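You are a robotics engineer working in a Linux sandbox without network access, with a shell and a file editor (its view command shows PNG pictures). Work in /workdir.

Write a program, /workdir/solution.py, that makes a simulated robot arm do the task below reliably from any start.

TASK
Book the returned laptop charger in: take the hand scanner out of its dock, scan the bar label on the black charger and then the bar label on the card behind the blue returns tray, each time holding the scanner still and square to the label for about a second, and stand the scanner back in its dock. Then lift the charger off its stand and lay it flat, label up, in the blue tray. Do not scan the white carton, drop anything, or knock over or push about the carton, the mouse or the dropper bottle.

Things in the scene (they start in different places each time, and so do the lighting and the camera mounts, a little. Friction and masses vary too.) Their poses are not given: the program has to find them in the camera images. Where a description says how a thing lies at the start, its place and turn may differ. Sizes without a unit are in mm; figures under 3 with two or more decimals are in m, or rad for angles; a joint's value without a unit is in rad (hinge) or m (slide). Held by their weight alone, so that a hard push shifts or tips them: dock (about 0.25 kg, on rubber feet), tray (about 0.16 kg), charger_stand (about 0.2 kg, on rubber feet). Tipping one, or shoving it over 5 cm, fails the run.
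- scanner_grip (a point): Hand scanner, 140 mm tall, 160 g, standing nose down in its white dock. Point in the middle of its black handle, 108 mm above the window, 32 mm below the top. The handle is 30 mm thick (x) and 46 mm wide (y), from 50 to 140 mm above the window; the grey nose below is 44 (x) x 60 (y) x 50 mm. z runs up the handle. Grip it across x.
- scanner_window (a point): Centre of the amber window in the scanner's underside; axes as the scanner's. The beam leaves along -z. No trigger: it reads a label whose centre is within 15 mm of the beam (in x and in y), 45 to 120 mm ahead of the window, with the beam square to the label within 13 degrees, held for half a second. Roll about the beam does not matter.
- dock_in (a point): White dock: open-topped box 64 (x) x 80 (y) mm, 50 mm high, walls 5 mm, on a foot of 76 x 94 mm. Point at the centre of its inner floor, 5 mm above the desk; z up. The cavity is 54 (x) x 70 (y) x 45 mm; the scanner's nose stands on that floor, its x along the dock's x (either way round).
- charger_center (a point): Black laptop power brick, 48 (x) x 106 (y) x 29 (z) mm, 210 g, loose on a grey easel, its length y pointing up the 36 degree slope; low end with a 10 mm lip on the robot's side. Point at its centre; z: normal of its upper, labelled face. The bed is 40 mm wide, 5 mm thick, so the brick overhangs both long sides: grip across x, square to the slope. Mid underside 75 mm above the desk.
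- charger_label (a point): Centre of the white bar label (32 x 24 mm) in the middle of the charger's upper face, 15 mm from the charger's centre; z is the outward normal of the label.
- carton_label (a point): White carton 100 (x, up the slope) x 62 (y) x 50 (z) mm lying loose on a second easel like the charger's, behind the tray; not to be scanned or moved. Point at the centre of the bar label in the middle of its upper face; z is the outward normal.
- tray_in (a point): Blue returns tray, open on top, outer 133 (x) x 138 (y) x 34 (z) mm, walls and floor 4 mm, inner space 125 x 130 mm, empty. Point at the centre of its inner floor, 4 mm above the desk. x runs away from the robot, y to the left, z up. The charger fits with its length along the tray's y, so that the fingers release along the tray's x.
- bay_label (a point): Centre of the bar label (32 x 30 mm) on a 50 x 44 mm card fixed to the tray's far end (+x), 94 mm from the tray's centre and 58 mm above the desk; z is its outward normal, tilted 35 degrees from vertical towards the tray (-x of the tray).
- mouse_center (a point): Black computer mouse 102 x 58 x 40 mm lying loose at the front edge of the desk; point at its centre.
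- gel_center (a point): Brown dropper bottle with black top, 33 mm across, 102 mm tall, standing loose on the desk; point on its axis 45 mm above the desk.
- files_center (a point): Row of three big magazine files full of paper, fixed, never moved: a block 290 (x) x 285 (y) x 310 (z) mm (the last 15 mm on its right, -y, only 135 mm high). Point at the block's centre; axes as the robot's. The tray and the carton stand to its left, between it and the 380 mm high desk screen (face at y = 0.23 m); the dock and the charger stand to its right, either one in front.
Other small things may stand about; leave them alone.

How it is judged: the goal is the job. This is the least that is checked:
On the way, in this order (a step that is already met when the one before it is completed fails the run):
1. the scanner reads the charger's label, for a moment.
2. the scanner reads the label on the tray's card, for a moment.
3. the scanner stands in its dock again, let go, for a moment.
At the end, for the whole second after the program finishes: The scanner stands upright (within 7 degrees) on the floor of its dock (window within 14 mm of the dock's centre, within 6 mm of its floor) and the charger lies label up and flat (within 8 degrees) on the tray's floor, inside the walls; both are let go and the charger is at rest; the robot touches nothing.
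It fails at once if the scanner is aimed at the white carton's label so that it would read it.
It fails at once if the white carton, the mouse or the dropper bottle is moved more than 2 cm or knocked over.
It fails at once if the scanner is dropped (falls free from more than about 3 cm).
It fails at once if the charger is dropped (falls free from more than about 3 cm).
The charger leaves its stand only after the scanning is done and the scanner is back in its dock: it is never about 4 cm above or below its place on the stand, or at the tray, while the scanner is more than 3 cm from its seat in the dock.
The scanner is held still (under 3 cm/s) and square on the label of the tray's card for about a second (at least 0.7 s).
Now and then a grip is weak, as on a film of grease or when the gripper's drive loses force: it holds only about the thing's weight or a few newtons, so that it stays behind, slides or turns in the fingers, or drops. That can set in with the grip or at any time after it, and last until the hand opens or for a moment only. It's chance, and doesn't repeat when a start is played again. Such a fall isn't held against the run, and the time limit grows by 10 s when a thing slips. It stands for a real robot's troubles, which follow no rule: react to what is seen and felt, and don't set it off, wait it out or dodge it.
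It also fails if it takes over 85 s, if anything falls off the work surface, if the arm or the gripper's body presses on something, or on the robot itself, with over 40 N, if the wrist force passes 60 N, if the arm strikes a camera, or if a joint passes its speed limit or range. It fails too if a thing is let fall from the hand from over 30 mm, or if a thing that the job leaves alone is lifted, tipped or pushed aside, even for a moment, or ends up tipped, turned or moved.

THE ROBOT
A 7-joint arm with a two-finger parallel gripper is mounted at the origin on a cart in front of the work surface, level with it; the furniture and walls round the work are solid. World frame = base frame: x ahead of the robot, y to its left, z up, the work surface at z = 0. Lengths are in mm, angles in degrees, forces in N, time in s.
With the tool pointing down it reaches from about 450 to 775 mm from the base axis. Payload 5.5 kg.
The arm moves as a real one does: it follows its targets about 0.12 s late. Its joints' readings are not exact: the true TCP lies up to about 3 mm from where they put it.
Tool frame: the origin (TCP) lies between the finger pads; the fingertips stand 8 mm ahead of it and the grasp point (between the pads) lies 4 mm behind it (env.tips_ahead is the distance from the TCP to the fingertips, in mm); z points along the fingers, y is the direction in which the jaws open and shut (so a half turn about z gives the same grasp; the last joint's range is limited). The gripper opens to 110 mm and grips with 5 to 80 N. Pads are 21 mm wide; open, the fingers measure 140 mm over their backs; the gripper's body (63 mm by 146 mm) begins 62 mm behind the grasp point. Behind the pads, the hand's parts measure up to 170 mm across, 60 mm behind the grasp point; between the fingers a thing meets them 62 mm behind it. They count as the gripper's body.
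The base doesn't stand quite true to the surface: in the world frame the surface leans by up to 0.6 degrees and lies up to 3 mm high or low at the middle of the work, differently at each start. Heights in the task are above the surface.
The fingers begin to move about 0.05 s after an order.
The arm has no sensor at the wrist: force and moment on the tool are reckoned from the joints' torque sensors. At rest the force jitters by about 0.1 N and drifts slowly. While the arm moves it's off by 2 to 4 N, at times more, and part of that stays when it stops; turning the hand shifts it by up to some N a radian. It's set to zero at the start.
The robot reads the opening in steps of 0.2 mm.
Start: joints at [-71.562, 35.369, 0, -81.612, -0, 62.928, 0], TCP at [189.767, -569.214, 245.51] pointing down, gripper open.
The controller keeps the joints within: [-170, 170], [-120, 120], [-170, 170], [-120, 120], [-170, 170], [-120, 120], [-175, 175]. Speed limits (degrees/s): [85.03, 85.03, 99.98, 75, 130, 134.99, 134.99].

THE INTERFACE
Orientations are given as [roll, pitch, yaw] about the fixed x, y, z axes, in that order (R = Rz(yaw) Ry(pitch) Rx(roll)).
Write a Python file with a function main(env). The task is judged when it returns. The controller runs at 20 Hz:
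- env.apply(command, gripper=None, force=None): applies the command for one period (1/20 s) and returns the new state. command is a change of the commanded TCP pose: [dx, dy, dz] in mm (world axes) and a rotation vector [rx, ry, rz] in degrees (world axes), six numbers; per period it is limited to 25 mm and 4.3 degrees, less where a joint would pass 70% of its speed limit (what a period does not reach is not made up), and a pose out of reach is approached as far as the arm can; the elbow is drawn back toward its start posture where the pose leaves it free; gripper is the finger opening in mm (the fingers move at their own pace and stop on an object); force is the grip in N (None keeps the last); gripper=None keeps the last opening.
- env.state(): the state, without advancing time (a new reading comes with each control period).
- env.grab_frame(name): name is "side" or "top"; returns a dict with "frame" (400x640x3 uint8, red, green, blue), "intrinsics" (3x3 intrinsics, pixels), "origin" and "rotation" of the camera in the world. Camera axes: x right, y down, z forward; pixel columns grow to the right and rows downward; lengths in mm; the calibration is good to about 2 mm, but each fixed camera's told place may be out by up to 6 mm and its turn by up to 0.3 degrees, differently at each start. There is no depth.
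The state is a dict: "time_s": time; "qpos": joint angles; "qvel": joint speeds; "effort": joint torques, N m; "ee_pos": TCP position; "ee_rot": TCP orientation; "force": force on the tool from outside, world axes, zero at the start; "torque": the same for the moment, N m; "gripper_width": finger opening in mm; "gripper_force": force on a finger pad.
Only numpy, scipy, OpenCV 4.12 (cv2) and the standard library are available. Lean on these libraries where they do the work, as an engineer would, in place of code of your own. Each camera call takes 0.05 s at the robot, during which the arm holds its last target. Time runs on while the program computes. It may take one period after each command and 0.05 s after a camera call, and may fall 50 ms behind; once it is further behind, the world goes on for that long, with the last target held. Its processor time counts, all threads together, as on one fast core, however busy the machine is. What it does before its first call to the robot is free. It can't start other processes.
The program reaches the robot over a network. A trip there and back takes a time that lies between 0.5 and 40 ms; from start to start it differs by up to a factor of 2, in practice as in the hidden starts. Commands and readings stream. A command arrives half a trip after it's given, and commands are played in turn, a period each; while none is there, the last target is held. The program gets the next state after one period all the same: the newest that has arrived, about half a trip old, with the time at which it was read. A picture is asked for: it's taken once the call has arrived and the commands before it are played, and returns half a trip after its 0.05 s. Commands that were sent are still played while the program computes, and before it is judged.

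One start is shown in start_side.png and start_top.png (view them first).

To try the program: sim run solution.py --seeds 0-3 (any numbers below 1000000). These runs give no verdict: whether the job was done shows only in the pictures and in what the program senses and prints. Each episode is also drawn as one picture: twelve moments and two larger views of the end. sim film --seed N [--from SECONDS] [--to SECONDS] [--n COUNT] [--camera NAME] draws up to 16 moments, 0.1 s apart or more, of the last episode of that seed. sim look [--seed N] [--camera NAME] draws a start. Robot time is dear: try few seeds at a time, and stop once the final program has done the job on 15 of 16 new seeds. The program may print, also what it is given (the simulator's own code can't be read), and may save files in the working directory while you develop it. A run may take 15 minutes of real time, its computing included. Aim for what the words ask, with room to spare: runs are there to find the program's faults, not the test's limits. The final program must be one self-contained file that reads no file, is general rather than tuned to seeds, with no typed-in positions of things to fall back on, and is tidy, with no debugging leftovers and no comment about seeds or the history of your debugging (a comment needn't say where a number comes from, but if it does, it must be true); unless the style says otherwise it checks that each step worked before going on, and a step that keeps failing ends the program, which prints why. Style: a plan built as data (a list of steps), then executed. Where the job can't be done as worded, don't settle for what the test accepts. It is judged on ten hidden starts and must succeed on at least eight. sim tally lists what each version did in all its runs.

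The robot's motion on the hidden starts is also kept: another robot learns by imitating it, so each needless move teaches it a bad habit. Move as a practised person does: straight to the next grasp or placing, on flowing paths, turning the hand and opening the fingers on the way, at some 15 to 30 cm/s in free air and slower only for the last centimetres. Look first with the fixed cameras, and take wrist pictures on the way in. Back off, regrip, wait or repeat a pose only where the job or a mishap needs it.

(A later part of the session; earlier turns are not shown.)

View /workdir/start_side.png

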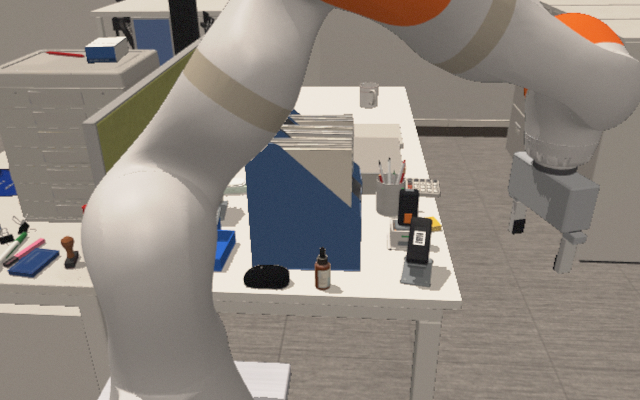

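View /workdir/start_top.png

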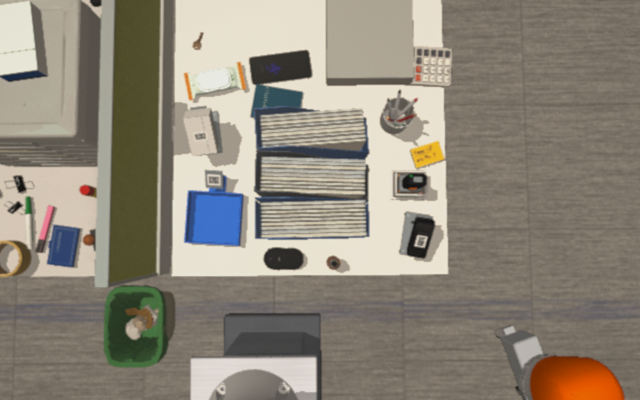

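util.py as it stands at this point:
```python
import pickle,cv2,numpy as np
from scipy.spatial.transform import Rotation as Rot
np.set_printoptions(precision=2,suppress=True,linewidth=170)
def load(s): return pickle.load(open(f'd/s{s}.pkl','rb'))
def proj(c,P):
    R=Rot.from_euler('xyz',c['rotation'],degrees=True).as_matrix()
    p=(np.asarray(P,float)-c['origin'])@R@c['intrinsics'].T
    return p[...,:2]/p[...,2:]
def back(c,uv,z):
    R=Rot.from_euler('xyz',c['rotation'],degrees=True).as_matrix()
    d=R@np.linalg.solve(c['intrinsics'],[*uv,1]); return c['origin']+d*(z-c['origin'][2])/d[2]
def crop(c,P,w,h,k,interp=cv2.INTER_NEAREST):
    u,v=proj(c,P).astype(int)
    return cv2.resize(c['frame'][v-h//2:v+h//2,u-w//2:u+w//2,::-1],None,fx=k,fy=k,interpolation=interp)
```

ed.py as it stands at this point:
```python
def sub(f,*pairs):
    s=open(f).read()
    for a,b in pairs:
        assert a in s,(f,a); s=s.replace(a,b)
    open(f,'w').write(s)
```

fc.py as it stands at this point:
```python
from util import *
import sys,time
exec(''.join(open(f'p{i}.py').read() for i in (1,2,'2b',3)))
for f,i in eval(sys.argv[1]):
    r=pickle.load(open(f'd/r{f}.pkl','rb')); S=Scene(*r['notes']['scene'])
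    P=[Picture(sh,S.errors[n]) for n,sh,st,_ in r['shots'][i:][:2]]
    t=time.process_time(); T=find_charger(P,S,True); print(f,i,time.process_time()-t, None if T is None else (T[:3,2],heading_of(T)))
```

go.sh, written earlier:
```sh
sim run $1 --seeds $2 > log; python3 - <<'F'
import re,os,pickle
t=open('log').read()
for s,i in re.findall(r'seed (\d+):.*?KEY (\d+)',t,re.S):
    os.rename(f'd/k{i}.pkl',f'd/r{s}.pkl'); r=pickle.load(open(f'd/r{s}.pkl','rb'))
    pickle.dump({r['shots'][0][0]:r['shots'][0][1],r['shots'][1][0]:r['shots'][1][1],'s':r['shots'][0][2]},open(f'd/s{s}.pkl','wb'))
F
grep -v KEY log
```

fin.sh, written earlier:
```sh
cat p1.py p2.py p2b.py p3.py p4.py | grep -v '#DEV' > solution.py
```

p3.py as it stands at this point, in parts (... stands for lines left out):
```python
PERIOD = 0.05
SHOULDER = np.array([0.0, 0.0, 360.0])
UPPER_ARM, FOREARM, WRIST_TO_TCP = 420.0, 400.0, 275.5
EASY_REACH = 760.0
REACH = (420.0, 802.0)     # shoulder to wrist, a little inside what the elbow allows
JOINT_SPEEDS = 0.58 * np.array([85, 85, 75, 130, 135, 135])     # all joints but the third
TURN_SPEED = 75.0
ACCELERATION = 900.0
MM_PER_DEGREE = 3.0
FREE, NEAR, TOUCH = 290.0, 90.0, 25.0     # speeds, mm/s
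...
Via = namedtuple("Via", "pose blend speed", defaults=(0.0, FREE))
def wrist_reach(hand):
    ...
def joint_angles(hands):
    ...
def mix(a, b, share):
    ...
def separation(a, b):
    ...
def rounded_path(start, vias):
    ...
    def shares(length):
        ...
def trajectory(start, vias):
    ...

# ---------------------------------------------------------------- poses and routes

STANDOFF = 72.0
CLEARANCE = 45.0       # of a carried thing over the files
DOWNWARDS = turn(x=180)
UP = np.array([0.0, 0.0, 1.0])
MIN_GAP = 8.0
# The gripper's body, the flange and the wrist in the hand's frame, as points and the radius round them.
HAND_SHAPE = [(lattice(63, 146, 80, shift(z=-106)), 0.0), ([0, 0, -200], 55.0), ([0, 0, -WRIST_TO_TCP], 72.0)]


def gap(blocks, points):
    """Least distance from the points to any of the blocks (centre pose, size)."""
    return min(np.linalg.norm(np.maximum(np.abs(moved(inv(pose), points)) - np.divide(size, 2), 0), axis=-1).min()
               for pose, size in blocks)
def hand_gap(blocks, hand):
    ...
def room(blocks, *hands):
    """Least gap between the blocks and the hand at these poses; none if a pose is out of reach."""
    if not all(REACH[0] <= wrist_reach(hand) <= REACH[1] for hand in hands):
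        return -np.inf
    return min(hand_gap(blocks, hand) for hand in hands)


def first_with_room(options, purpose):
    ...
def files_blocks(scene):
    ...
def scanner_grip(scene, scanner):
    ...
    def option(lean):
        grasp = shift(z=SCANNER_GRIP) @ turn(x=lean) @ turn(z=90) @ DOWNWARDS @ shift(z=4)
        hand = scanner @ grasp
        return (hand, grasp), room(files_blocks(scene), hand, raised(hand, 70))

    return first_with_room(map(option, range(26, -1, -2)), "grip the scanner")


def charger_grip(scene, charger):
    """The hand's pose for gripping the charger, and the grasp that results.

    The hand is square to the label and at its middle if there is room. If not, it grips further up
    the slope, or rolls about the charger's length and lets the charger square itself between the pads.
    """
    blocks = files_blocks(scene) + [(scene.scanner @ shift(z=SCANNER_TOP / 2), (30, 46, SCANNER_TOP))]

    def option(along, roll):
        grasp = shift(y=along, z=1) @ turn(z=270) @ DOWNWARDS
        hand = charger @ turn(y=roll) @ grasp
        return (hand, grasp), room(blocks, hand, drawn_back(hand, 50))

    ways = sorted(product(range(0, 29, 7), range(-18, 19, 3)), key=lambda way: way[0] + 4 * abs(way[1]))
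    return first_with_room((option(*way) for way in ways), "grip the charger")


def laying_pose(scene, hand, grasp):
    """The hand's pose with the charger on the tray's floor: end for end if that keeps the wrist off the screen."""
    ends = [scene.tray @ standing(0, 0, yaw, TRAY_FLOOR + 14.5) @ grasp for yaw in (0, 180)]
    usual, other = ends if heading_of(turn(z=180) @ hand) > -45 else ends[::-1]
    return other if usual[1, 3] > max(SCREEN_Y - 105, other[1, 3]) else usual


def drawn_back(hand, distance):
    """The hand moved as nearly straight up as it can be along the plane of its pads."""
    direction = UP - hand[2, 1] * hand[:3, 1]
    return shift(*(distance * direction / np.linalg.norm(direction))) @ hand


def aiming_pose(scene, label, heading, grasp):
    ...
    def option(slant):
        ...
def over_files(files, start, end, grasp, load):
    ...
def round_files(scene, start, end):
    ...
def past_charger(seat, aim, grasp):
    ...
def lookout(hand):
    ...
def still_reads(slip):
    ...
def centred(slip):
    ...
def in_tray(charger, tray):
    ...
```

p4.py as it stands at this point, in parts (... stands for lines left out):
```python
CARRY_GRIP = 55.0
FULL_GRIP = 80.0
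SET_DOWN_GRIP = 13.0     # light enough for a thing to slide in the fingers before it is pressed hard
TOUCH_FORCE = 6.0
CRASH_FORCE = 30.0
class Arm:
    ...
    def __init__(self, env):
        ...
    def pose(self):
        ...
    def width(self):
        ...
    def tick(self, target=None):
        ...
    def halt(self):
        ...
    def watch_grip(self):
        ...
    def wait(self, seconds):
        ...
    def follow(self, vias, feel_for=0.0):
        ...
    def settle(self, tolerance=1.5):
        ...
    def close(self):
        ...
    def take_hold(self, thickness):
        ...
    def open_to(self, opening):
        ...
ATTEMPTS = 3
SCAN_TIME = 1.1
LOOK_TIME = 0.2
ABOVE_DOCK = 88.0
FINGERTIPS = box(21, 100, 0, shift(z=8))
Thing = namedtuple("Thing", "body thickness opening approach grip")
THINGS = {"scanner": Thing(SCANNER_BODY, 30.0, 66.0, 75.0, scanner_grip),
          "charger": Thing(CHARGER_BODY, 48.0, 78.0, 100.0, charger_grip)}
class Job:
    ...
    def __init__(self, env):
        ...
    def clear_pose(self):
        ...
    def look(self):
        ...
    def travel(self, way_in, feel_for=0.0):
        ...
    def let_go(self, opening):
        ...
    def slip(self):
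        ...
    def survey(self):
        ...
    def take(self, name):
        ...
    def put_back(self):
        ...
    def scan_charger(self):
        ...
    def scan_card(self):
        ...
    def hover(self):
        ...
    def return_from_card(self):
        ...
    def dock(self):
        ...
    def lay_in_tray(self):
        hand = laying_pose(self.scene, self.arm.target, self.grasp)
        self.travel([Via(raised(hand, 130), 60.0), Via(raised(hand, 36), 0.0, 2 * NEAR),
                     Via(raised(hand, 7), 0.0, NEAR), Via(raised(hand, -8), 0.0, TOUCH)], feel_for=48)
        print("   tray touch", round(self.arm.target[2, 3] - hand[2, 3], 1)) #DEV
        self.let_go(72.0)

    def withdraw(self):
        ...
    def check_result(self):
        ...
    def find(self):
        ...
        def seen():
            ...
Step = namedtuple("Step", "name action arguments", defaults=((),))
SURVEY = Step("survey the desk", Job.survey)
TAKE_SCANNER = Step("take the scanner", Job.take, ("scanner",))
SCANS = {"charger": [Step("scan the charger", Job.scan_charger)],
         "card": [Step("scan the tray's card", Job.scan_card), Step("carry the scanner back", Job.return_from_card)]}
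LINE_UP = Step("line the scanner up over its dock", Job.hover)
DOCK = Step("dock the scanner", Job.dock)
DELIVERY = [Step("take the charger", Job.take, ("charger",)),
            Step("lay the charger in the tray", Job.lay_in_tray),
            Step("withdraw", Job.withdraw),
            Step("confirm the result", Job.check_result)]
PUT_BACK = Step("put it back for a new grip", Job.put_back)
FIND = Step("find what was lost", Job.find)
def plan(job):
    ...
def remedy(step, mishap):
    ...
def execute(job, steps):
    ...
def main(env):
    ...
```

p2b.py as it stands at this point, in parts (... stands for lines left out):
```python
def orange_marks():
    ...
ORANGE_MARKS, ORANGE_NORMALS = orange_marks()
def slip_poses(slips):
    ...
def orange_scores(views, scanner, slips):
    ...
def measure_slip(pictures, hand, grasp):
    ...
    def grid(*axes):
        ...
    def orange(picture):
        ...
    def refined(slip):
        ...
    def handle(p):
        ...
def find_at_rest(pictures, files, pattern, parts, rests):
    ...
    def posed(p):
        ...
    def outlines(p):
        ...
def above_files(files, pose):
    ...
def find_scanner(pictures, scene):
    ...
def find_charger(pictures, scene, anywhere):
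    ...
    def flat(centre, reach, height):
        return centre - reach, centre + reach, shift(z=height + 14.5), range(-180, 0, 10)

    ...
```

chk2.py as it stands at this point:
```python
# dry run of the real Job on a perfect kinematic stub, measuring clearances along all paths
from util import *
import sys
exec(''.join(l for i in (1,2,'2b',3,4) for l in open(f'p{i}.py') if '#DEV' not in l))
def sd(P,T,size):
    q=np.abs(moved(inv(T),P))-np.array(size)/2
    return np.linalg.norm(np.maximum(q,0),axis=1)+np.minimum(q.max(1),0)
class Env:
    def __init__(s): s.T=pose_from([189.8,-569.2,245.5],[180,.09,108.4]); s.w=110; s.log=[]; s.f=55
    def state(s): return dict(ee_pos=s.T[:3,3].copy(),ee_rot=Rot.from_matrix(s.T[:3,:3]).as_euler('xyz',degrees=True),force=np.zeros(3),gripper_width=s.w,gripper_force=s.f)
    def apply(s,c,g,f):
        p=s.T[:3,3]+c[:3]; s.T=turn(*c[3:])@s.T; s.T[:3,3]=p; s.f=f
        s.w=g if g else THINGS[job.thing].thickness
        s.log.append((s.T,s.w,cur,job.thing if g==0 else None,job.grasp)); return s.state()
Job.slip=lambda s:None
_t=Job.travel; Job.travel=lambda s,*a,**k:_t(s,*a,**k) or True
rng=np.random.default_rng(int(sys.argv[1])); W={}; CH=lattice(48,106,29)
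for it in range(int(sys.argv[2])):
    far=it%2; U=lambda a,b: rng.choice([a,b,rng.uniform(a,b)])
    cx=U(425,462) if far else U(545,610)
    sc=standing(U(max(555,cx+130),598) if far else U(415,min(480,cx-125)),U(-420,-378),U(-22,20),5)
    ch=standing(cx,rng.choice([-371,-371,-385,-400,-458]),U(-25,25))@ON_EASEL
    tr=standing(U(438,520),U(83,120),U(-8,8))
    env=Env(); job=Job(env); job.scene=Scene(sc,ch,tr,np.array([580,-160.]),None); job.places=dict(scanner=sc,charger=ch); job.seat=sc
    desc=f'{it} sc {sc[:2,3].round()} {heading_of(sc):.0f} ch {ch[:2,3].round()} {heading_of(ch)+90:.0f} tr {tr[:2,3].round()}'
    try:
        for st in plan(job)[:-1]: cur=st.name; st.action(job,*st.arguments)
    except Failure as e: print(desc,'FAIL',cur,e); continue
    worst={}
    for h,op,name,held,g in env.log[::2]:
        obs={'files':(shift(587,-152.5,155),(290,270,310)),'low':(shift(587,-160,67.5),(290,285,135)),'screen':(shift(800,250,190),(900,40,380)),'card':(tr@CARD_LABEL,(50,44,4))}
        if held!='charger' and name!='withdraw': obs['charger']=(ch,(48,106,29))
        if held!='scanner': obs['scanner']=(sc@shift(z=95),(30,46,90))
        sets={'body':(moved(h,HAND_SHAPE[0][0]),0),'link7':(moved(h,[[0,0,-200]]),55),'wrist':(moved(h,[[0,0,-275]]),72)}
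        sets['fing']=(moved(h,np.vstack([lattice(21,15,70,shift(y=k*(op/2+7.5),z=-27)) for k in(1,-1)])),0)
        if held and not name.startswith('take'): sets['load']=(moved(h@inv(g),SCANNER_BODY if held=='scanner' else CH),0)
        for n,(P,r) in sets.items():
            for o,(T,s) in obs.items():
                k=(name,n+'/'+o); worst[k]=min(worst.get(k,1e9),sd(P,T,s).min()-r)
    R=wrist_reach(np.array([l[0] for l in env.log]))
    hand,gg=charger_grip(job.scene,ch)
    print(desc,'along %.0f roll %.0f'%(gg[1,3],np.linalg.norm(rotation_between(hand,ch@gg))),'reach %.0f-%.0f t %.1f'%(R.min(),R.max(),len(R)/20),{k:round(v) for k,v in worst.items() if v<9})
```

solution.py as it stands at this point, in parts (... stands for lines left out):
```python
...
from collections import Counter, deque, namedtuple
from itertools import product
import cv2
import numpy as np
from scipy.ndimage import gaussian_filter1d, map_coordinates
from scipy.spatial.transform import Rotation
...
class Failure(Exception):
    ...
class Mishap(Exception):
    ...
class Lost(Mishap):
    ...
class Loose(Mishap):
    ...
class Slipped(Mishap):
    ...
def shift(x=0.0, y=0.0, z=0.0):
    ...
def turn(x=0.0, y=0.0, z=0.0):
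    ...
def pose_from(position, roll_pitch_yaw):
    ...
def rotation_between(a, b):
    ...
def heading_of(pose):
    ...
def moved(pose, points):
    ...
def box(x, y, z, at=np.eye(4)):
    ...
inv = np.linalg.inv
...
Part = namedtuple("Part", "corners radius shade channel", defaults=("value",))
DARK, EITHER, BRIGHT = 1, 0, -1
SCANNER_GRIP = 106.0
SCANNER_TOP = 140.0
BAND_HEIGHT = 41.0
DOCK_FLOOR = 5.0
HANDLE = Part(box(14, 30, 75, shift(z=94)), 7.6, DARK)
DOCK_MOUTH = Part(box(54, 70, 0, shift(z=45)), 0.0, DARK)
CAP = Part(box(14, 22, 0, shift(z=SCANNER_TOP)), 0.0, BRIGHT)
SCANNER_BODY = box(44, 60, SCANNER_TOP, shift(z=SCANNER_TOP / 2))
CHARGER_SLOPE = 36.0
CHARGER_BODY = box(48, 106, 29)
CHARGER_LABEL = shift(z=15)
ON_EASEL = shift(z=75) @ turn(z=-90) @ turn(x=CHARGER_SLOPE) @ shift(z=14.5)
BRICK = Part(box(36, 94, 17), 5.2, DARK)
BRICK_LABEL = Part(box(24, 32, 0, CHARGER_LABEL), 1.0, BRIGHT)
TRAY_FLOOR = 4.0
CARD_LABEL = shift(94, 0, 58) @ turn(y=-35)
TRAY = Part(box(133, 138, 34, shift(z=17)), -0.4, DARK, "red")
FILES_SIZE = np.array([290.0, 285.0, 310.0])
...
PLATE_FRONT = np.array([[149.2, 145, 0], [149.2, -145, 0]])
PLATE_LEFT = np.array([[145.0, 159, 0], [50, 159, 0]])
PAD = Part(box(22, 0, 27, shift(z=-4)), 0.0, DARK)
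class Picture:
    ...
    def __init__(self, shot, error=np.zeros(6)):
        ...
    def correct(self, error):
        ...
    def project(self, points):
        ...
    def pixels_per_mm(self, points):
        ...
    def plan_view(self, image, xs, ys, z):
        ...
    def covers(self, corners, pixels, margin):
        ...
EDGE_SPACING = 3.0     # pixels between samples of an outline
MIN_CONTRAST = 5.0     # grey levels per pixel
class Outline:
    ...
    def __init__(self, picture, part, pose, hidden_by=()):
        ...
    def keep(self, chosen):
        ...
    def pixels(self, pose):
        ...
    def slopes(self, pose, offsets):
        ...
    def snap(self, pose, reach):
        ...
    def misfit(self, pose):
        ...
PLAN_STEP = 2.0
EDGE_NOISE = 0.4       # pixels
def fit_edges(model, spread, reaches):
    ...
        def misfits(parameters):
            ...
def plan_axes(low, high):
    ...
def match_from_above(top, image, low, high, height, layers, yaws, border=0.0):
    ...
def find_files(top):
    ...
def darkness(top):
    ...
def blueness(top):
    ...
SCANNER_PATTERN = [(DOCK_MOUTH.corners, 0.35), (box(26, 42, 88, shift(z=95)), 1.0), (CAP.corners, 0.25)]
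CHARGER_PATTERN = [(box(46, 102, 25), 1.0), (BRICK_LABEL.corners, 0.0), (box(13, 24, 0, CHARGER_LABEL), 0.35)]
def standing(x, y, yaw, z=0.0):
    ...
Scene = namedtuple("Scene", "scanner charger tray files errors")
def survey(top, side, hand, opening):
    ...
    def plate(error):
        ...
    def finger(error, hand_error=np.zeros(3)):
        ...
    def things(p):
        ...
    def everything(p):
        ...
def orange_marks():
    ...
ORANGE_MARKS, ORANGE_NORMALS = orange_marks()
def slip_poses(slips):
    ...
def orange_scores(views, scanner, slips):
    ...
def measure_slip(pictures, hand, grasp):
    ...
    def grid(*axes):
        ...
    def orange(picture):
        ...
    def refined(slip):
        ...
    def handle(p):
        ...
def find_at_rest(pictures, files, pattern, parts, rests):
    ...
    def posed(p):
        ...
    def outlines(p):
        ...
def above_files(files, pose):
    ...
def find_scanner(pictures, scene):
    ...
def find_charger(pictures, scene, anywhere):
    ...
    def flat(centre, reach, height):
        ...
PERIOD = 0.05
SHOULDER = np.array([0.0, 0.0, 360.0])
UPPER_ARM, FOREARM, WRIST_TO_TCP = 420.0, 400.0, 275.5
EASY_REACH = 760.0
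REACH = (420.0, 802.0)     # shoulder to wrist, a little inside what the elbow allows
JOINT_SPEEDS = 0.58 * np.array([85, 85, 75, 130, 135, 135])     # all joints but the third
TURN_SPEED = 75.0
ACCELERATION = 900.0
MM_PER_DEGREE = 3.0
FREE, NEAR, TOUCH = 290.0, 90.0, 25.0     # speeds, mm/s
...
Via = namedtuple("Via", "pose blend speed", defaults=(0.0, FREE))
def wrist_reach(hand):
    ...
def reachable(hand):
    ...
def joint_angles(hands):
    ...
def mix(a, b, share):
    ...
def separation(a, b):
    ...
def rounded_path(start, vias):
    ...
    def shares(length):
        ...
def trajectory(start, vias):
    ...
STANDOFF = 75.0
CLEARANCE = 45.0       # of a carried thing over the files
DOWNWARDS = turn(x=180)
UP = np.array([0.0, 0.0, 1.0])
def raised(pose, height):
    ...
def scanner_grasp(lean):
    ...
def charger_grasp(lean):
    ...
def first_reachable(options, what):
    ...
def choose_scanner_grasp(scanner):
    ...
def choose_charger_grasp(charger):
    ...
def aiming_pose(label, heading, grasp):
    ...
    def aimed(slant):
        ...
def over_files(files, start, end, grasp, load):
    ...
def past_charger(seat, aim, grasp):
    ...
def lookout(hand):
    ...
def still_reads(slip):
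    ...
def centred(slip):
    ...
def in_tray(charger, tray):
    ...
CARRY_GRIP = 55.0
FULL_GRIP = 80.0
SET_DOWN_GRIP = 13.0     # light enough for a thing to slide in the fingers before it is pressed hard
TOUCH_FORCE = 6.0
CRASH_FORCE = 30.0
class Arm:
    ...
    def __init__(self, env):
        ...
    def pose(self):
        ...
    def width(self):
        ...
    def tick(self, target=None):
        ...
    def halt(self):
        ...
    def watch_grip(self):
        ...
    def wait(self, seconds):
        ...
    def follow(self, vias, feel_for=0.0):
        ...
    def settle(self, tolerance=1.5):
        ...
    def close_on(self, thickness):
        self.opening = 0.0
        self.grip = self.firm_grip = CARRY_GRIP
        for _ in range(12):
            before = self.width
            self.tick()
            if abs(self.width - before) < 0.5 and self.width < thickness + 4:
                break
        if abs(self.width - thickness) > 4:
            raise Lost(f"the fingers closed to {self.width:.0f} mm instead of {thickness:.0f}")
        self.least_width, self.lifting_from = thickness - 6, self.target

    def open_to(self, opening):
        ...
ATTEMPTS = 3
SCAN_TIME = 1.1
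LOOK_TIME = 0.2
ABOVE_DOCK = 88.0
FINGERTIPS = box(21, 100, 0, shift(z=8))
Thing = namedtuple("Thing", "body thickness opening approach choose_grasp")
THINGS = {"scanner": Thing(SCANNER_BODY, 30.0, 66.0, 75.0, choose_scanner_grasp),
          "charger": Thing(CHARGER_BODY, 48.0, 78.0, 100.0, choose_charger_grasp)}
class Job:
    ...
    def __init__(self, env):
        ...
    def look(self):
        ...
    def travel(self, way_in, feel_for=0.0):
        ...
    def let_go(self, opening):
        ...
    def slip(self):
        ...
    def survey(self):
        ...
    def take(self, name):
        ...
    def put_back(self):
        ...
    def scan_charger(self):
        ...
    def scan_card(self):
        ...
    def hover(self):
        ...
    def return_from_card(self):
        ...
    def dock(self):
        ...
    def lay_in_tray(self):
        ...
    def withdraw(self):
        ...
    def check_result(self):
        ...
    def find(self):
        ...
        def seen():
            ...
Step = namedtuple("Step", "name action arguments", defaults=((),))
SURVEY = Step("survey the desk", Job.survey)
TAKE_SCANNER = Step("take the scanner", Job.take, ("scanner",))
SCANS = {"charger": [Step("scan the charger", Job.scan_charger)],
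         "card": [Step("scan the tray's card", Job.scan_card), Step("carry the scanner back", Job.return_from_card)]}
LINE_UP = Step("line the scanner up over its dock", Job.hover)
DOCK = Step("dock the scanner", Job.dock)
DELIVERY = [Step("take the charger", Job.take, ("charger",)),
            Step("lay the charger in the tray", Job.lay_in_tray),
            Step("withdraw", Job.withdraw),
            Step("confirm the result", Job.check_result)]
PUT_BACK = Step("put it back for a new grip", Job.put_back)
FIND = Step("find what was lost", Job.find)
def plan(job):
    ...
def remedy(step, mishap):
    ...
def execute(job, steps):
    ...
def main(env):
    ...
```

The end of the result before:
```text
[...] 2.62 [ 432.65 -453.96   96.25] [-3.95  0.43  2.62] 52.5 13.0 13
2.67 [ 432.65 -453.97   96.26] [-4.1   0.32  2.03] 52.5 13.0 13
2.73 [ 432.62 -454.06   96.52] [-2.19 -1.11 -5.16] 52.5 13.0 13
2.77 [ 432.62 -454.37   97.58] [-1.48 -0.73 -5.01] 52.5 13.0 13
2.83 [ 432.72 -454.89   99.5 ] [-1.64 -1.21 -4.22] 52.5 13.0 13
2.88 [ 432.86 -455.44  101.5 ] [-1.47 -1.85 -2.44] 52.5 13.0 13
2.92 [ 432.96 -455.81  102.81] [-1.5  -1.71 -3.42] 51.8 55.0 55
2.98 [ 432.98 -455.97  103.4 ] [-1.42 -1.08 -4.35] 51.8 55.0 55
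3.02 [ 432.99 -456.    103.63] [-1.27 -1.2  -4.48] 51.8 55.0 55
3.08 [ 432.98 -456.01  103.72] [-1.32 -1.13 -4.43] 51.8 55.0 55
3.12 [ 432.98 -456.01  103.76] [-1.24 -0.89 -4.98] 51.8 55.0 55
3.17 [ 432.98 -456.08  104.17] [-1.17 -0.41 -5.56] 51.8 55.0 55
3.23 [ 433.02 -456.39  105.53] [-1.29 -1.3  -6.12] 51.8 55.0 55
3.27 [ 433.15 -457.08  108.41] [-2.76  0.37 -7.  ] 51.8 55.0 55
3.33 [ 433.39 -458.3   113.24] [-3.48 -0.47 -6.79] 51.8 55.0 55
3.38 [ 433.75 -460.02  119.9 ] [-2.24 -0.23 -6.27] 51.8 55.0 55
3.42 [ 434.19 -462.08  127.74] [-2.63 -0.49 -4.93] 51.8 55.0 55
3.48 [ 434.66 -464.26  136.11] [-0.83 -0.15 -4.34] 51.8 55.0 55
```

```bash
cd /workdir; python3 - <<'E'
from util import *
for sd,a,b in ((106,13.0,15.0),(106,22.6,23.6),(3,7.1,8)):
  print(sd)
  for c,g,f,s in pickle.load(open(f'd/r{sd}.pkl','rb'))['log']:
    if a<s['time_s']<b: print('%.2f'%s['time_s'],s['ee_pos'],s['force'],round(s['gripper_width'],1),round(s['gripper_force'],1),round(f))
E
sim tally | tail -3
```

```text
106
13.01 [ 435.58 -400.99  194.6 ] [ 2.02 -0.49  0.08] 29.8 54.6 55
13.18 [ 435.66 -401.08  193.2 ] [ 2.76 -0.32  1.74] 29.8 54.6 55
13.23 [ 435.7  -401.11  192.77] [ 3.42 -0.43  2.17] 29.8 54.6 55
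13.28 [ 435.74 -401.15  191.36] [ 3.14 -0.73  3.07] 30.0 40.9 41
13.33 [ 435.78 -401.2   188.38] [ 2.25 -1.18  2.71] 30.0 30.6 31
13.38 [ 435.81 -401.25  183.4 ] [2.13 0.19 3.18] 30.0 23.0 23
13.43 [ 435.8  -401.25  176.75] [ 0.86 -0.17  1.51] 30.2 17.2 17
13.48 [ 435.74 -401.17  169.76] [ 1.46 -2.1   0.73] 30.2 12.9 13
13.53 [ 435.66 -401.07  163.78] [ 0.71 -1.42 -0.42] 30.2 12.8 13
13.58 [ 435.62 -401.02  159.25] [-0.32 -1.73 -0.62] 30.2 12.8 13
13.63 [ 435.63 -401.03  155.78] [ 0.21 -1.27 -0.28] 30.2 12.8 13
13.68 [ 435.65 -401.05  152.8 ] [ 0.8  -2.02  0.49] 30.2 12.8 13
13.73 [ 435.67 -401.08  149.99] [ 0.2  -0.93  1.41] 30.2 12.8 13
13.78 [ 435.68 -401.09  147.14] [ 1.7  -0.45  2.58] 30.2 12.8 13
13.83 [ 435.71 -401.13  143.89] [ 1.45 -1.77  1.75] 30.2 12.8 13
13.88 [ 435.72 -401.14  140.02] [ 1.12 -1.35  1.84] 30.2 12.8 13
13.93 [ 435.71 -401.14  135.8 ] [ 1.79 -1.44  0.93] 30.2 12.8 13
13.98 [ 435.7  -401.12  131.41] [ 0.72 -1.08  0.38] 30.2 12.8 13
14.03 [ 435.7  -401.11  126.96] [ 0.97 -1.28  1.21] 30.2 12.8 13
14.08 [ 435.7  -401.12  122.5 ] [ 4.38 -1.41  0.71] 30.0 13.4 13
14.13 [ 435.69 -401.09  118.14] [ 0.97 -0.89  0.16] 30.0 12.0 13
14.18 [ 435.65 -401.06  114.38] [-0.02 -0.57  2.07] 30.0 11.9 13
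14.23 [ 435.65 -401.04  111.68] [-0.08 -2.45  1.88] 30.0 11.9 13
14.28 [ 435.66 -401.04  109.78] [ 0.16 -2.26  2.44] 30.0 11.9 13
14.33 [ 435.67 -401.07  108.29] [ 0.6  -1.73  2.  ] 30.0 11.9 13
14.38 [ 435.68 -401.08  106.94] [ 0.36 -1.33  4.73] 30.0 11.9 13
14.43 [ 435.68 -401.08  105.66] [ 0.58 -0.96  4.51] 30.0 11.9 13
14.48 [ 435.68 -401.09  104.4 ] [ 0.33 -0.84  4.01] 30.0 11.9 13
14.53 [ 435.69 -401.09  103.15] [ 0.86 -1.04  4.13] 30.0 11.9 13
14.58 [ 435.69 -401.09  101.91] [ 1.39 -1.65  3.99] 30.0 11.9 13
14.63 [ 435.68 -401.08  100.79] [ 1.62 -1.27  4.03] 30.0 11.9 13
14.68 [ 435.67 -401.08   99.88] [ 1.76 -1.13  4.3 ] 30.0 11.9 13
14.73 [ 435.68 -401.08   99.15] [ 2.09 -1.73  3.56] 30.0 11.9 13
14.78 [ 435.69 -401.07   98.65] [ 2.39 -2.29  3.44] 30.0 11.9 13
14.83 [ 435.67 -401.08   98.41] [ 2.26 -2.39  3.45] 30.0 11.9 13
14.88 [ 435.69 -401.09   98.31] [ 3.02 -2.26  2.55] 36.8 0.0 13
14.93 [ 435.7  -401.09   98.26] [ 3.01 -2.12  2.6 ] 52.5 0.0 13
14.98 [ 435.71 -401.08   98.24] [ 2.92 -2.05  2.58] 61.2 0.0 13
106
22.65 [459.85 117.61  95.38] [-2.56 -5.97 -1.89] 47.7 54.0 55
22.70 [459.7  117.66  85.43] [ 0.12 -6.15 -1.84] 47.7 54.0 55
22.75 [459.65 117.68  76.19] [-0.81 -5.47 -0.08] 47.9 40.4 41
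22.80 [459.57 117.67  67.85] [-0.71 -7.15 -1.56] 48.2 30.3 31
22.85 [459.48 117.66  60.91] [-0.96 -6.27 -2.31] 48.2 22.7 23
22.90 [459.45 117.65  55.23] [-1.79 -5.8  -1.83] 48.4 17.0 17
22.95 [459.49 117.66  50.26] [-1.27 -6.61 -0.93] 48.4 12.7 13
23.00 [459.51 117.65  45.58] [-1.11 -7.8  -0.73] 48.4 12.7 13
23.05 [459.54 117.65  41.02] [ 0.14 -6.41 -0.47] 48.4 12.7 13
23.10 [459.55 117.65  36.52] [-0.57 -6.96 -0.03] 48.4 12.7 13
23.15 [459.56 117.63  32.47] [-0.65 -5.76 -2.41] 48.4 12.7 13
23.20 [459.48 117.63  29.2 ] [-1.21 -6.53 -2.23] 48.4 12.7 13
23.25 [459.44 117.61  26.89] [-1.51 -6.5  -0.75] 48.4 12.7 13
23.30 [459.46 117.61  25.2 ] [-1.11 -6.32 -1.92] 48.4 12.7 13
23.35 [459.49 117.61  23.78] [-1.31 -6.58  0.31] 48.4 12.7 13
23.40 [459.51 117.62  22.47] [-0.93 -6.98  0.58] 48.4 12.7 13
23.45 [459.7  117.69  21.31] [ 1.33 -6.22  8.83] 47.9 12.8 13
23.50 [459.88 117.75  20.18] [ 2.95 -5.81  6.77] 47.7 12.9 13
23.55 [459.84 117.74  20.06] [-0.16 -7.1  -0.12] 47.4 12.9 13
3
7.12 [473.14  96.8   85.7 ] [ 0.38 -2.06 -4.96] 51.8 55.0 55
7.17 [473.11  96.8   76.43] [ 0.49 -1.3  -4.25] 52.0 41.2 41
7.22 [473.05  96.79  68.05] [ 1.8  -0.74 -5.36] 52.0 30.9 31
7.28 [472.95  96.78  61.06] [-0.53 -1.59 -4.84] 52.3 23.2 23
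7.33 [472.93  96.79  55.35] [-0.47 -1.22 -4.38] 52.5 17.4 17
7.38 [472.96  96.8   50.36] [-0.46 -1.63 -3.36] 52.5 13.0 13
7.42 [472.99  96.79  45.66] [-0.39 -1.1  -4.08] 52.5 13.0 13
7.47 [473.01  96.81  41.1 ] [ 0.36 -1.83 -4.3 ] 52.5 13.0 13
7.53 [473.02  96.8   36.6 ] [ 0.61 -1.35 -3.68] 52.5 13.0 13
7.58 [473.    96.8   32.49] [ 1.16 -2.46 -4.05] 52.5 13.0 13
7.62 [472.96  96.78  29.24] [ 0.45 -1.31 -4.43] 52.5 13.0 13
7.67 [472.92  96.78  26.92] [ 1.04 -0.64 -2.72] 52.5 13.0 13
7.72 [472.94  96.78  25.22] [ 0.52 -1.52 -2.38] 52.5 13.0 13
7.78 [473.    96.77  23.81] [ 0.09 -1.49 -1.84] 52.5 13.0 13
7.83 [472.98  96.76  22.57] [-3.42 -1.25  8.59] 52.3 13.0 13
7.88 [472.96  96.79  21.39] [-2.56 -1.03  6.56] 52.0 13.0 13
7.92 [472.85  96.79  21.25] [-0.66 -0.89 -0.33] 51.8 13.0 13
7.97 [472.93  96.78  21.85] [ 0.73 -0.78 -1.53] 58.8 0.0 13
version 16, probe.py: 1 runs, on seeds 106; peak wrist force 10 N, highest fall 0 mm, largest shift of a thing to be left alone 0 mm
version 17, dev.py: 1 runs, on seeds 106; peak wrist force 7 N, highest fall 0 mm, largest shift of a thing to be left alone 0 mm
version 18, f1.py: 1 runs, on seeds 3; peak wrist force 9 N, highest fall 1 mm, largest shift of a thing to be left alone 0 mm
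```

```bash
cd /workdir; python3 - <<'E'
from ed import sub
sub('p3.py',("""    the slope, or rolls about the charger's length and lets the charger square itself between the pads.
""","""    the slope or rolls about the charger's length; a charger gripped so askew rocks flat as it is set down.
"""),("""Least gap between the blocks and the hand at these poses; none if a pose is out of reach.""","""Least gap between the blocks and the hand at these poses; minus infinity if one is out of reach."""))
sub('p4.py',("if abs(self.width - thickness) > 4:","if not thickness - 4 < self.width < thickness + 8:"))
E
sh fin.sh; awk 'length>120' solution.py; grep -nE 'DEV|seed|env.note' solution.py; python3 - <<'E'
import ast,re
s=open('/workdir/solution.py').read()
for n in ast.parse(s).body:
    names=[n.name] if hasattr(n,'name') else [x.id for t in getattr(n,'targets',[]) for x in ast.walk(t) if isinstance(x,ast.Name)]
    for k in names:
        if len(re.findall(r'\b'+k+r'\b',s))<2: print('unused',k)
E
sim run solution.py --seeds 200-207
```

```text
unused main
seed 200: ran (27.77 s, 0.12 s of it while the program computed)
  peaks (forces smoothed over 0.04 s; joint_speed as a share of its limit): {'wrist_N': 23.68, 'joint_speed': 0.58}
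  printed:
    The charger is booked in.
seed 201: ran (29.14 s, 0.12 s of it while the program computed)
  peaks (forces smoothed over 0.04 s; joint_speed as a share of its limit): {'wrist_N': 24.45, 'joint_speed': 0.58}
  printed:
    Could not dock the scanner: the dock's floor was not felt.
    The charger is booked in.
seed 202: ran (28.55 s, 0.15 s of it while the program computed)
  peaks (forces smoothed over 0.04 s; joint_speed as a share of its limit): {'wrist_N': 21.77, 'joint_speed': 0.58}
  printed:
    Could not dock the scanner: the dock's floor was not felt.
    The charger is booked in.
seed 203: ran (27.33 s, 0.1 s of it while the program computed)
  peaks (forces smoothed over 0.04 s; joint_speed as a share of its limit): {'wrist_N': 21.96, 'joint_speed': 0.58}
  printed:
    The charger is booked in.
seed 204: ran (27.87 s, 0.16 s of it while the program computed)
  peaks (forces smoothed over 0.04 s; joint_speed as a share of its limit): {'wrist_N': 22.46, 'joint_speed': 0.58}
  printed:
    The charger is booked in.
seed 205: stopped at 38.43 s: the arm or the gripper's body pressed on something with over 40 N (arm wrist1 on files_c0) (38.43 s, 0.12 s of it while the program computed)
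  peaks (forces smoothed over 0.04 s; joint_speed as a share of its limit): {'wrist_N': 21.56, 'joint_speed': 0.57}
  printed:
    Could not scan the charger: the force on the pads has dropped.
    Could not carry the scanner back: the scanner has slipped, so it may have missed the card.
seed 206: ran (28.89 s, 0.12 s of it while the program computed)
  peaks (forces smoothed over 0.04 s; joint_speed as a share of its limit): {'wrist_N': 25.52, 'joint_speed': 0.58}
  printed:
    The charger is booked in.
seed 207: ran (29.4 s, 0.13 s of it while the program computed)
  peaks (forces smoothed over 0.04 s; joint_speed as a share of its limit): {'wrist_N': 23.14, 'joint_speed': 0.58}
  printed:
    Could not scan the charger: the force on the pads has dropped.
    The charger is booked in.
seed 200 drawn, picture: /workdir/pics/film_59_200.png
seed 201 drawn, picture: /workdir/pics/film_59_201.png
seed 202 drawn, picture: /workdir/pics/film_59_202.png
seed 203 drawn, picture: /workdir/pics/film_59_203.png
seed 204 drawn, picture: /workdir/pics/film_59_204.png
seed 205 drawn, picture: /workdir/pics/film_59_205.png
seed 206 drawn, picture: /workdir/pics/film_59_206.png
seed 207 drawn, picture: /workdir/pics/film_59_207.png
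8 run
```

View /workdir/pics/film_59_205.png

```bash
cd /workdir; sim film --seed 205 --from 36.2 --to 38.4 --n 8 --camera top; cp pics/$(ls -t pics | head -1) s.png; sh go.sh cap2.py 205 >/dev/null; sed -i 's/    global DEV.*//' /dev/null 2>/dev/null; python3 -W ignore vis.py '[205]' | head -1| cut -c1-130
```

View /workdir/s.png

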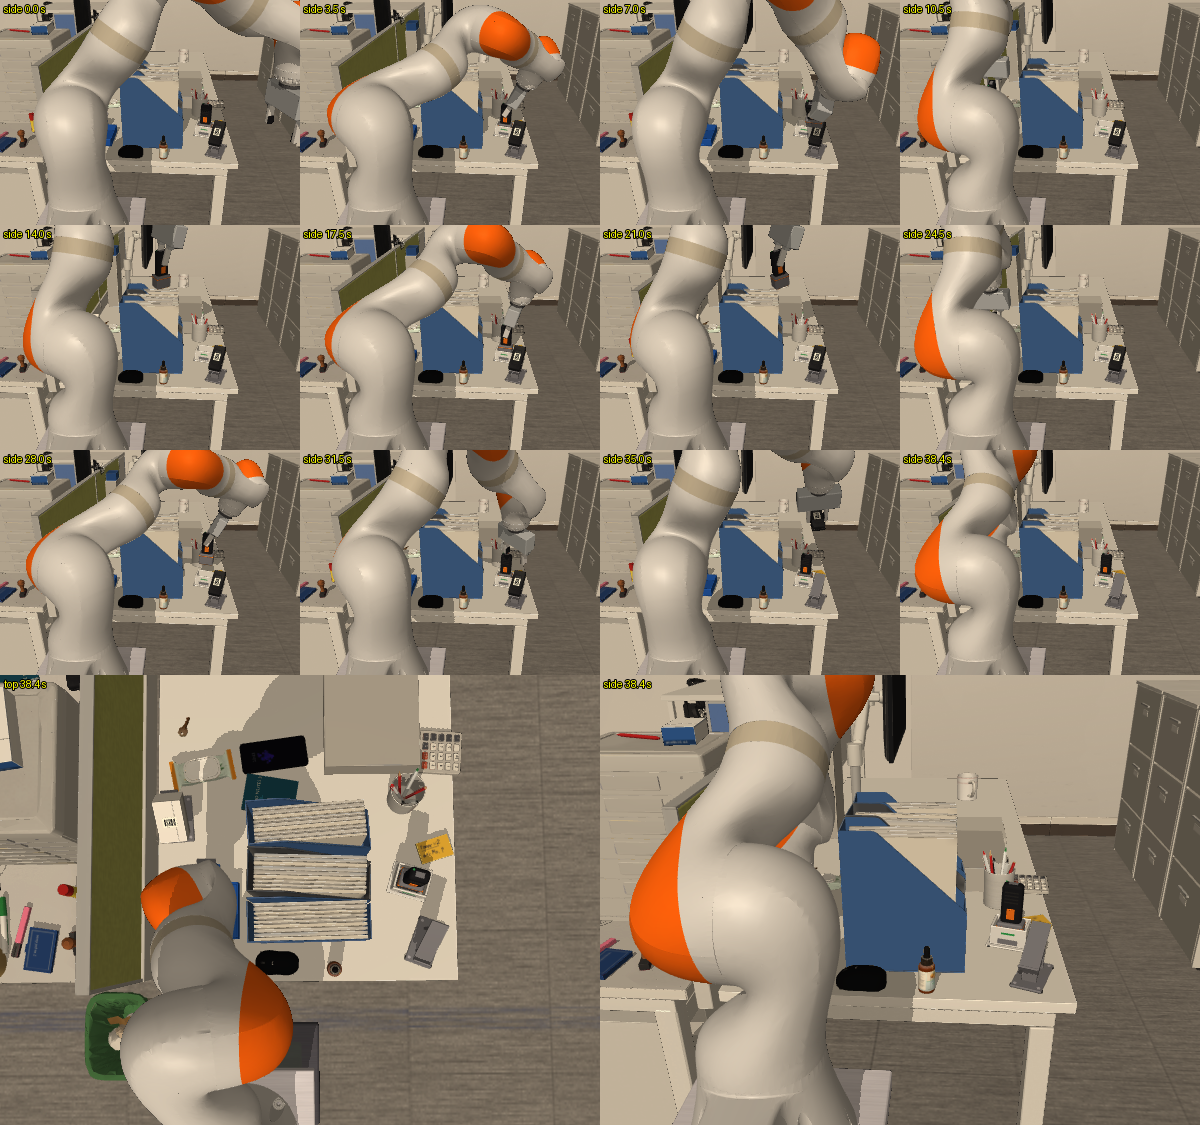

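```text
picture: /workdir/pics/part_5_205.png
205 0.29 [ 578.  -159.3] [ 589.96 -391.68    4.54] -16.7 [ 438.14 -423.02   86.75] -21.3 [525.35  83.38   0.  ] -0.3 {'top': array
```

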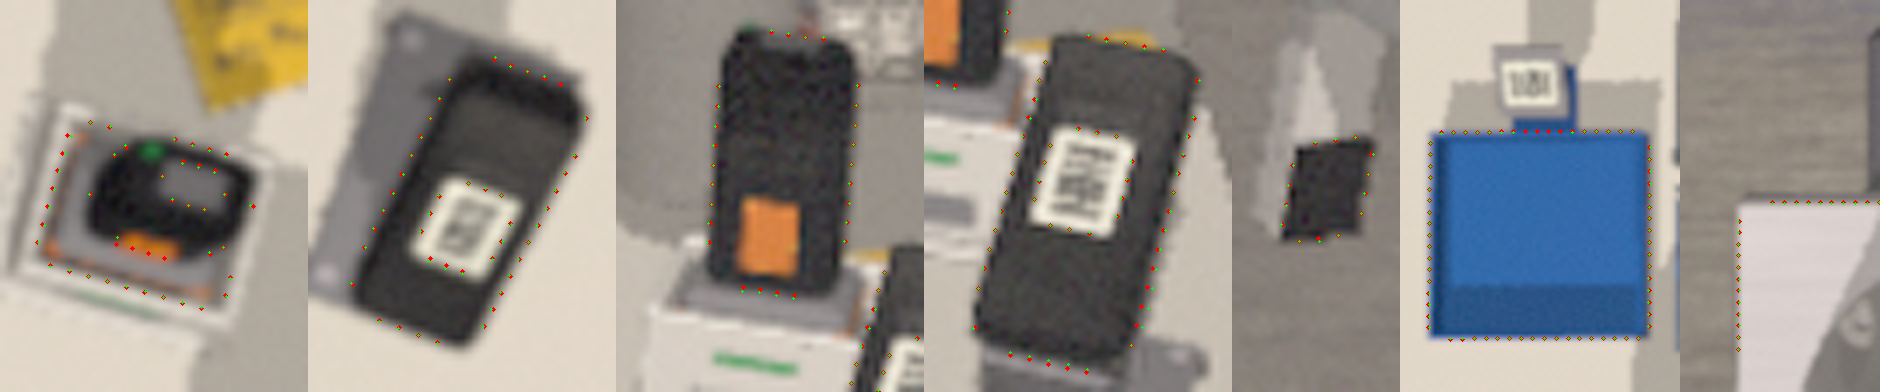

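```bash
cd /workdir; cat > wr.py <<'E'
from util import *
import glob
exec(''.join(open(f'p{i}.py').read() for i in (1,2,'2b',3)))
def fk(q):
    q=np.radians(q); R=Rot.from_euler('ZY',q[:2]); e=SHOULDER+R.apply([0,0,420]); R=R*Rot.from_euler('ZY',[q[2],-q[3]]); w=e+R.apply([0,0,400])
    R5=R*Rot.from_euler('Z',q[4]); R6=R5*Rot.from_euler('Y',q[5]); return e,w,R5,R6
L=[]
for sd,idx in ((106,-2),(3,-2),(106,4),(106,3),(12,-4),(1,-6),(1,-5),(0,-4),(0,-3),(13,-4),(2,-4),(11,5)):
    r=pickle.load(open(f'd/r{sd}.pkl','rb')); n,sh,st,_=r['shots'][idx]; p=Picture(sh,r['notes']['scene'][4][n])
    e,w,R5,R6=fk(st['qpos']); c=p.project(w); k=p.pixels_per_mm(w); z=1.6/k
    M=np.float32([[z,0,240-c[0]*z],[0,z,240-c[1]*z]]); im=cv2.warpAffine(sh['frame'][...,::-1].copy(),M,(480,480),flags=cv2.INTER_CUBIC)
    P=lambda X:tuple(((p.project(X)-c)*z+240).astype(int))
    for rr,col in((72,(0,255,0)),(100,(255,0,0))): cv2.circle(im,(240,240),int(rr*1.6),col)
    cv2.line(im,(240,240),P(w+R5.apply([0,100,0])),(0,0,255),2); cv2.line(im,(240,240),P(e),(255,255,0)); cv2.line(im,(240,240),P(w+R6.apply([0,0,100])),(255,0,255))
    cv2.putText(im,f'{sd} {n} {st["qpos"].round()}',(3,15),0,.45,(0,0,255)); L.append(im)
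cv2.imwrite('t.png',np.vstack([np.hstack(L[i:i+4]) for i in (0,4,8)]))
E
python3 wr.py
```

View /workdir/t.png

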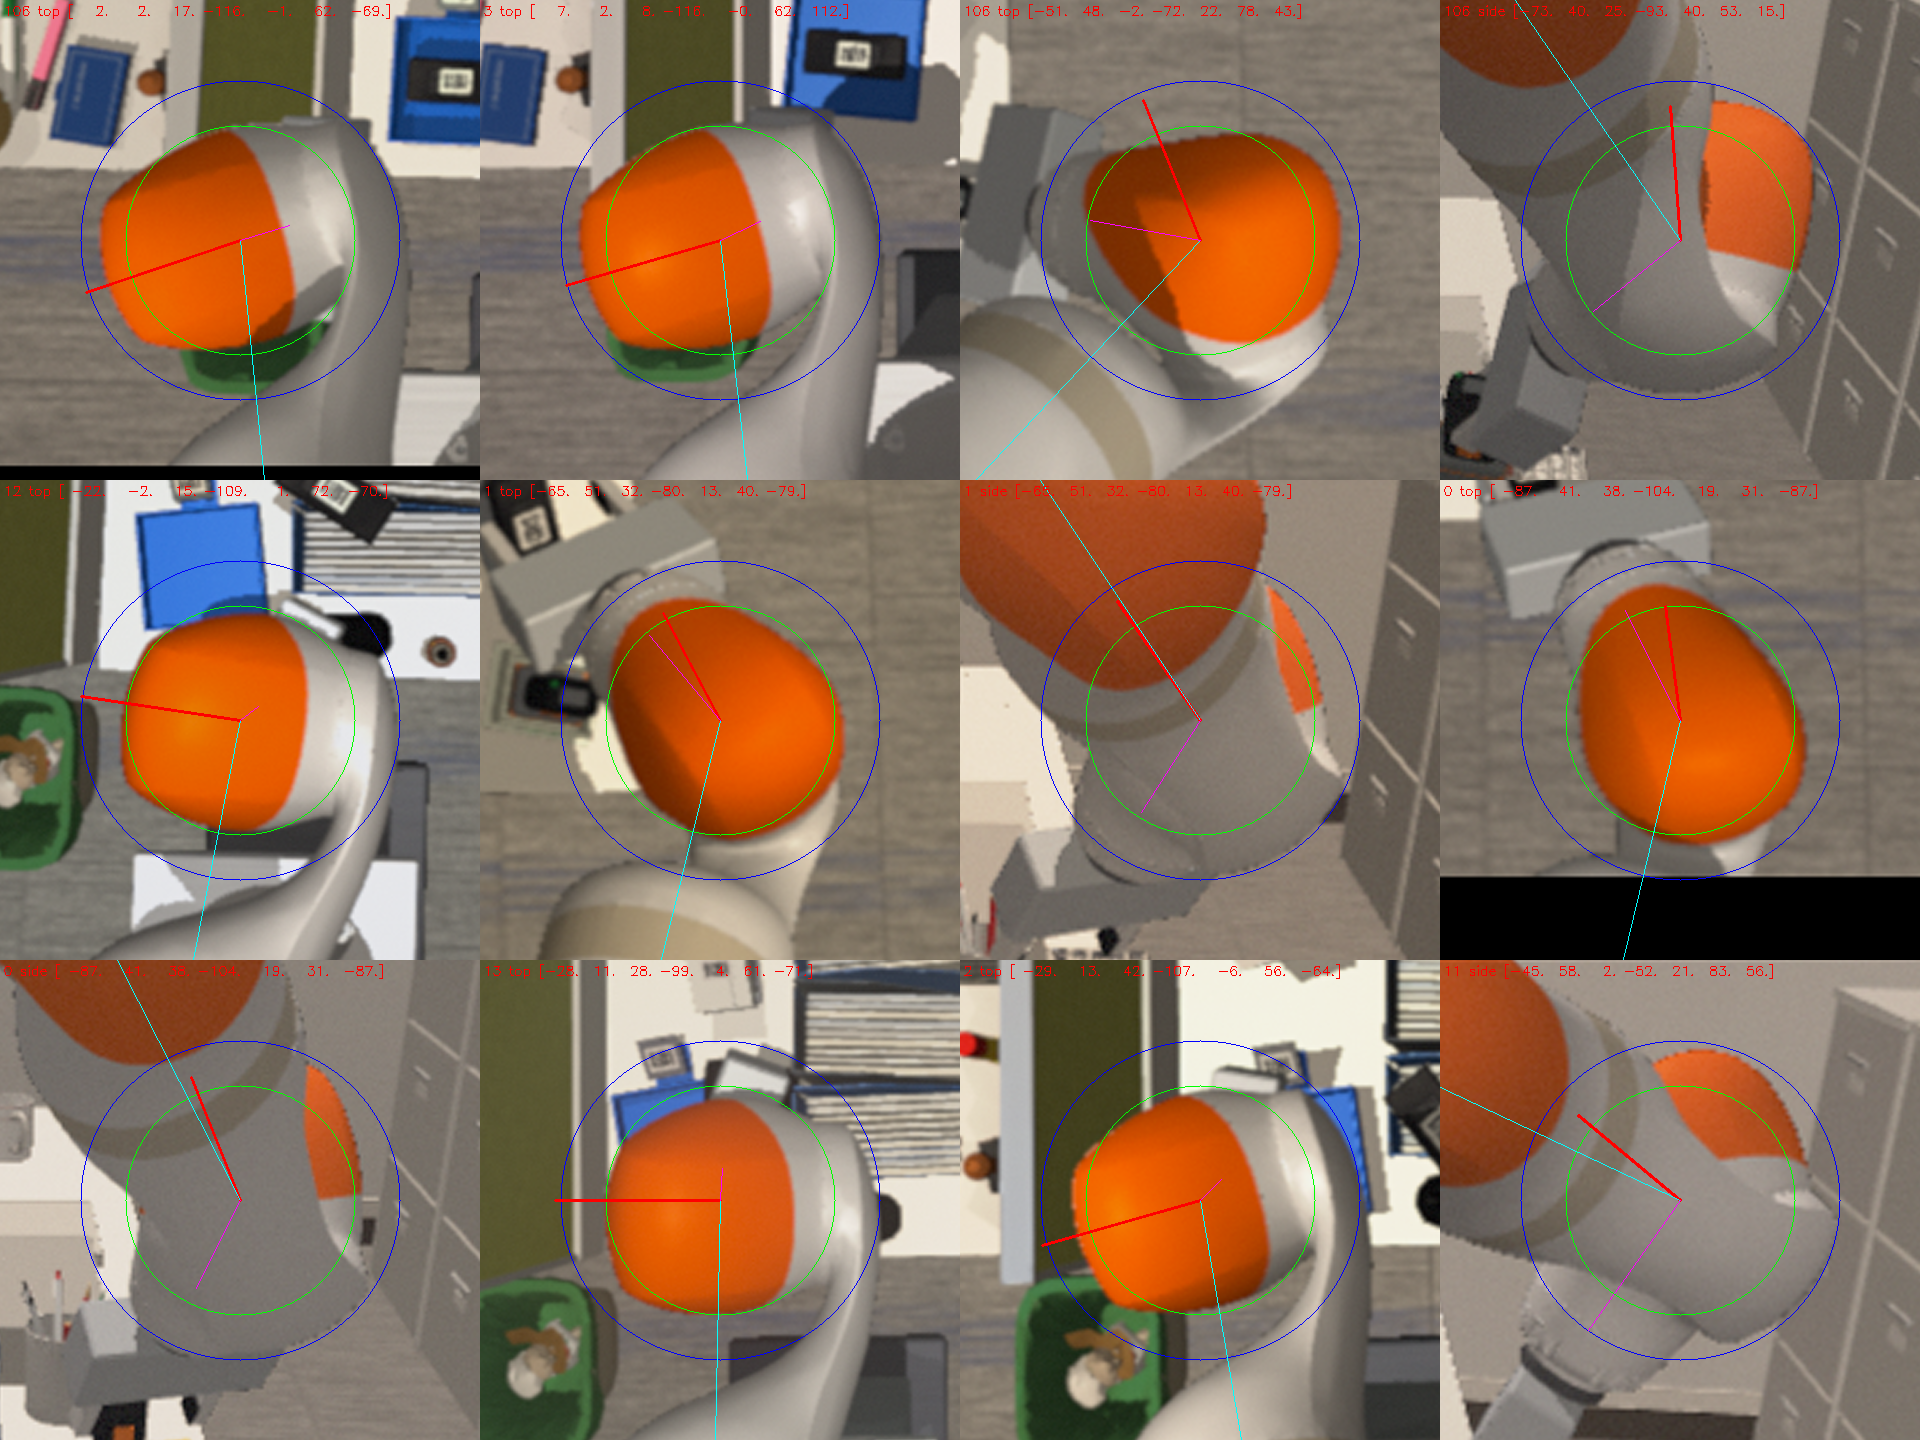

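```bash
cd /workdir; python3 - <<'E'
from ed import sub
s=open('p3.py').read()
a=s.index('def charger_grip'); b=s.index('def drawn_back')
s=s[:a]+'''def charger_grip(scene, charger):
    """The hand's pose for gripping the charger, and the grasp that results.

    The hand leans along the charger by the few degrees that will keep the wrist clear of the files and
    the screen at the tray. It grips the middle if there is room. If not, it grips further up the slope
    or rolls about the charger's length; a charger gripped so askew rocks flat as it is set down.
    """
    blocks = files_blocks(scene) + [(scene.scanner @ shift(z=SCANNER_TOP / 2), (30, 46, SCANNER_TOP))]
    lane = (scene.files[1] + FILES_SIZE[1] / 2 + WRIST_FORK + SCREEN_Y - WRIST_CAP) / 2

    def option(along, roll):
        off_lane = lane - scene.tray[1, 3] - along
        lean = np.degrees(np.arcsin((off_lane - np.clip(off_lane, -8, 4)) / WRIST_TO_TCP))
        grasp = shift(y=along, z=1) @ turn(x=-lean) @ turn(z=270) @ DOWNWARDS
        hand = charger @ turn(y=roll) @ grasp
        return (hand, grasp), room(blocks, hand, drawn_back(hand, 50))

    ways = sorted(product(range(0, 29, 7), range(-18, 19, 3)), key=lambda way: way[0] + 4 * abs(way[1]))
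    return first_with_room((option(*way) for way in ways), "grip the charger")


'''+s[b:]
open('p3.py','w').write(s)
sub('p3.py',("-WRIST_TO_TCP], 72.0)]","-WRIST_TO_TCP], WRIST_CAP)]"),("MIN_GAP = 8.0\n","MIN_GAP = 8.0\nWRIST_CAP, WRIST_FORK = 85.0, 105.0     # how far the wrist sticks out to its left and to its right\n"))
sub('p4.py',("laying_pose(self.scene, self.arm.target, self.grasp)","self.scene.tray @ shift(z=TRAY_FLOOR + 14.5) @ self.grasp"))
sub('p2b.py',("range(-180, 0, 10)","range(-160, 20, 10)"))
sub('chk2.py',("[[0,0,-275]]),72)}","[[0,0,-275]]),85)}\n        if h[1,3]>0: sets['fork']=(moved(h,[[0,0,-275]])+[[0,-55,0],[-20,-60,50]],50)"),("tr=standing(U(438,520),U(83,120)","tr=standing(U(438,530),U(80,122)"))
E
for i in 1 2 3 4; do OMP_NUM_THREADS=1 python3 chk2.py $i 24 > c$i.txt & done; wait; cat c?.txt | grep -vE 'along 0 roll 0.*{}' | cut -c1-230; python3 fc.py '[(12,-2),(106,-2),(7,-2)]'
```

```text
   again [0.87, 0.58, 0.49, 0.44]
   again [472.4  93.8  18.4] [-0.3  1.  -0.1  0.  -0.5 -2.4] [1. 1.]
12 -2 0.15875329400000004 (array([-0.01, -0.  ,  1.  ]), np.float64(7.637130272659588))
   again [0.88, 0.43, 0.41]
   again [458.4  90.4  18.7] [-0.4  0.8  0.2  0.2  0.3 -2.4] [1. 1.]
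106 -2 0.14514521700000005 (array([ 0.01, -0.  ,  1.  ]), np.float64(-2.3501060168788372))
   again [0.82, 0.57, 0.51, 0.45]
   again [483.5  92.9  18.5] [ 0.9  0.7  0.  -0.1 -0.2 -4.5] [1. 1.]
7 -2 0.1662467940000001 (array([-0.,  0.,  1.]), np.float64(-4.456070441624353))
grep: Invalid content of \{\}
```

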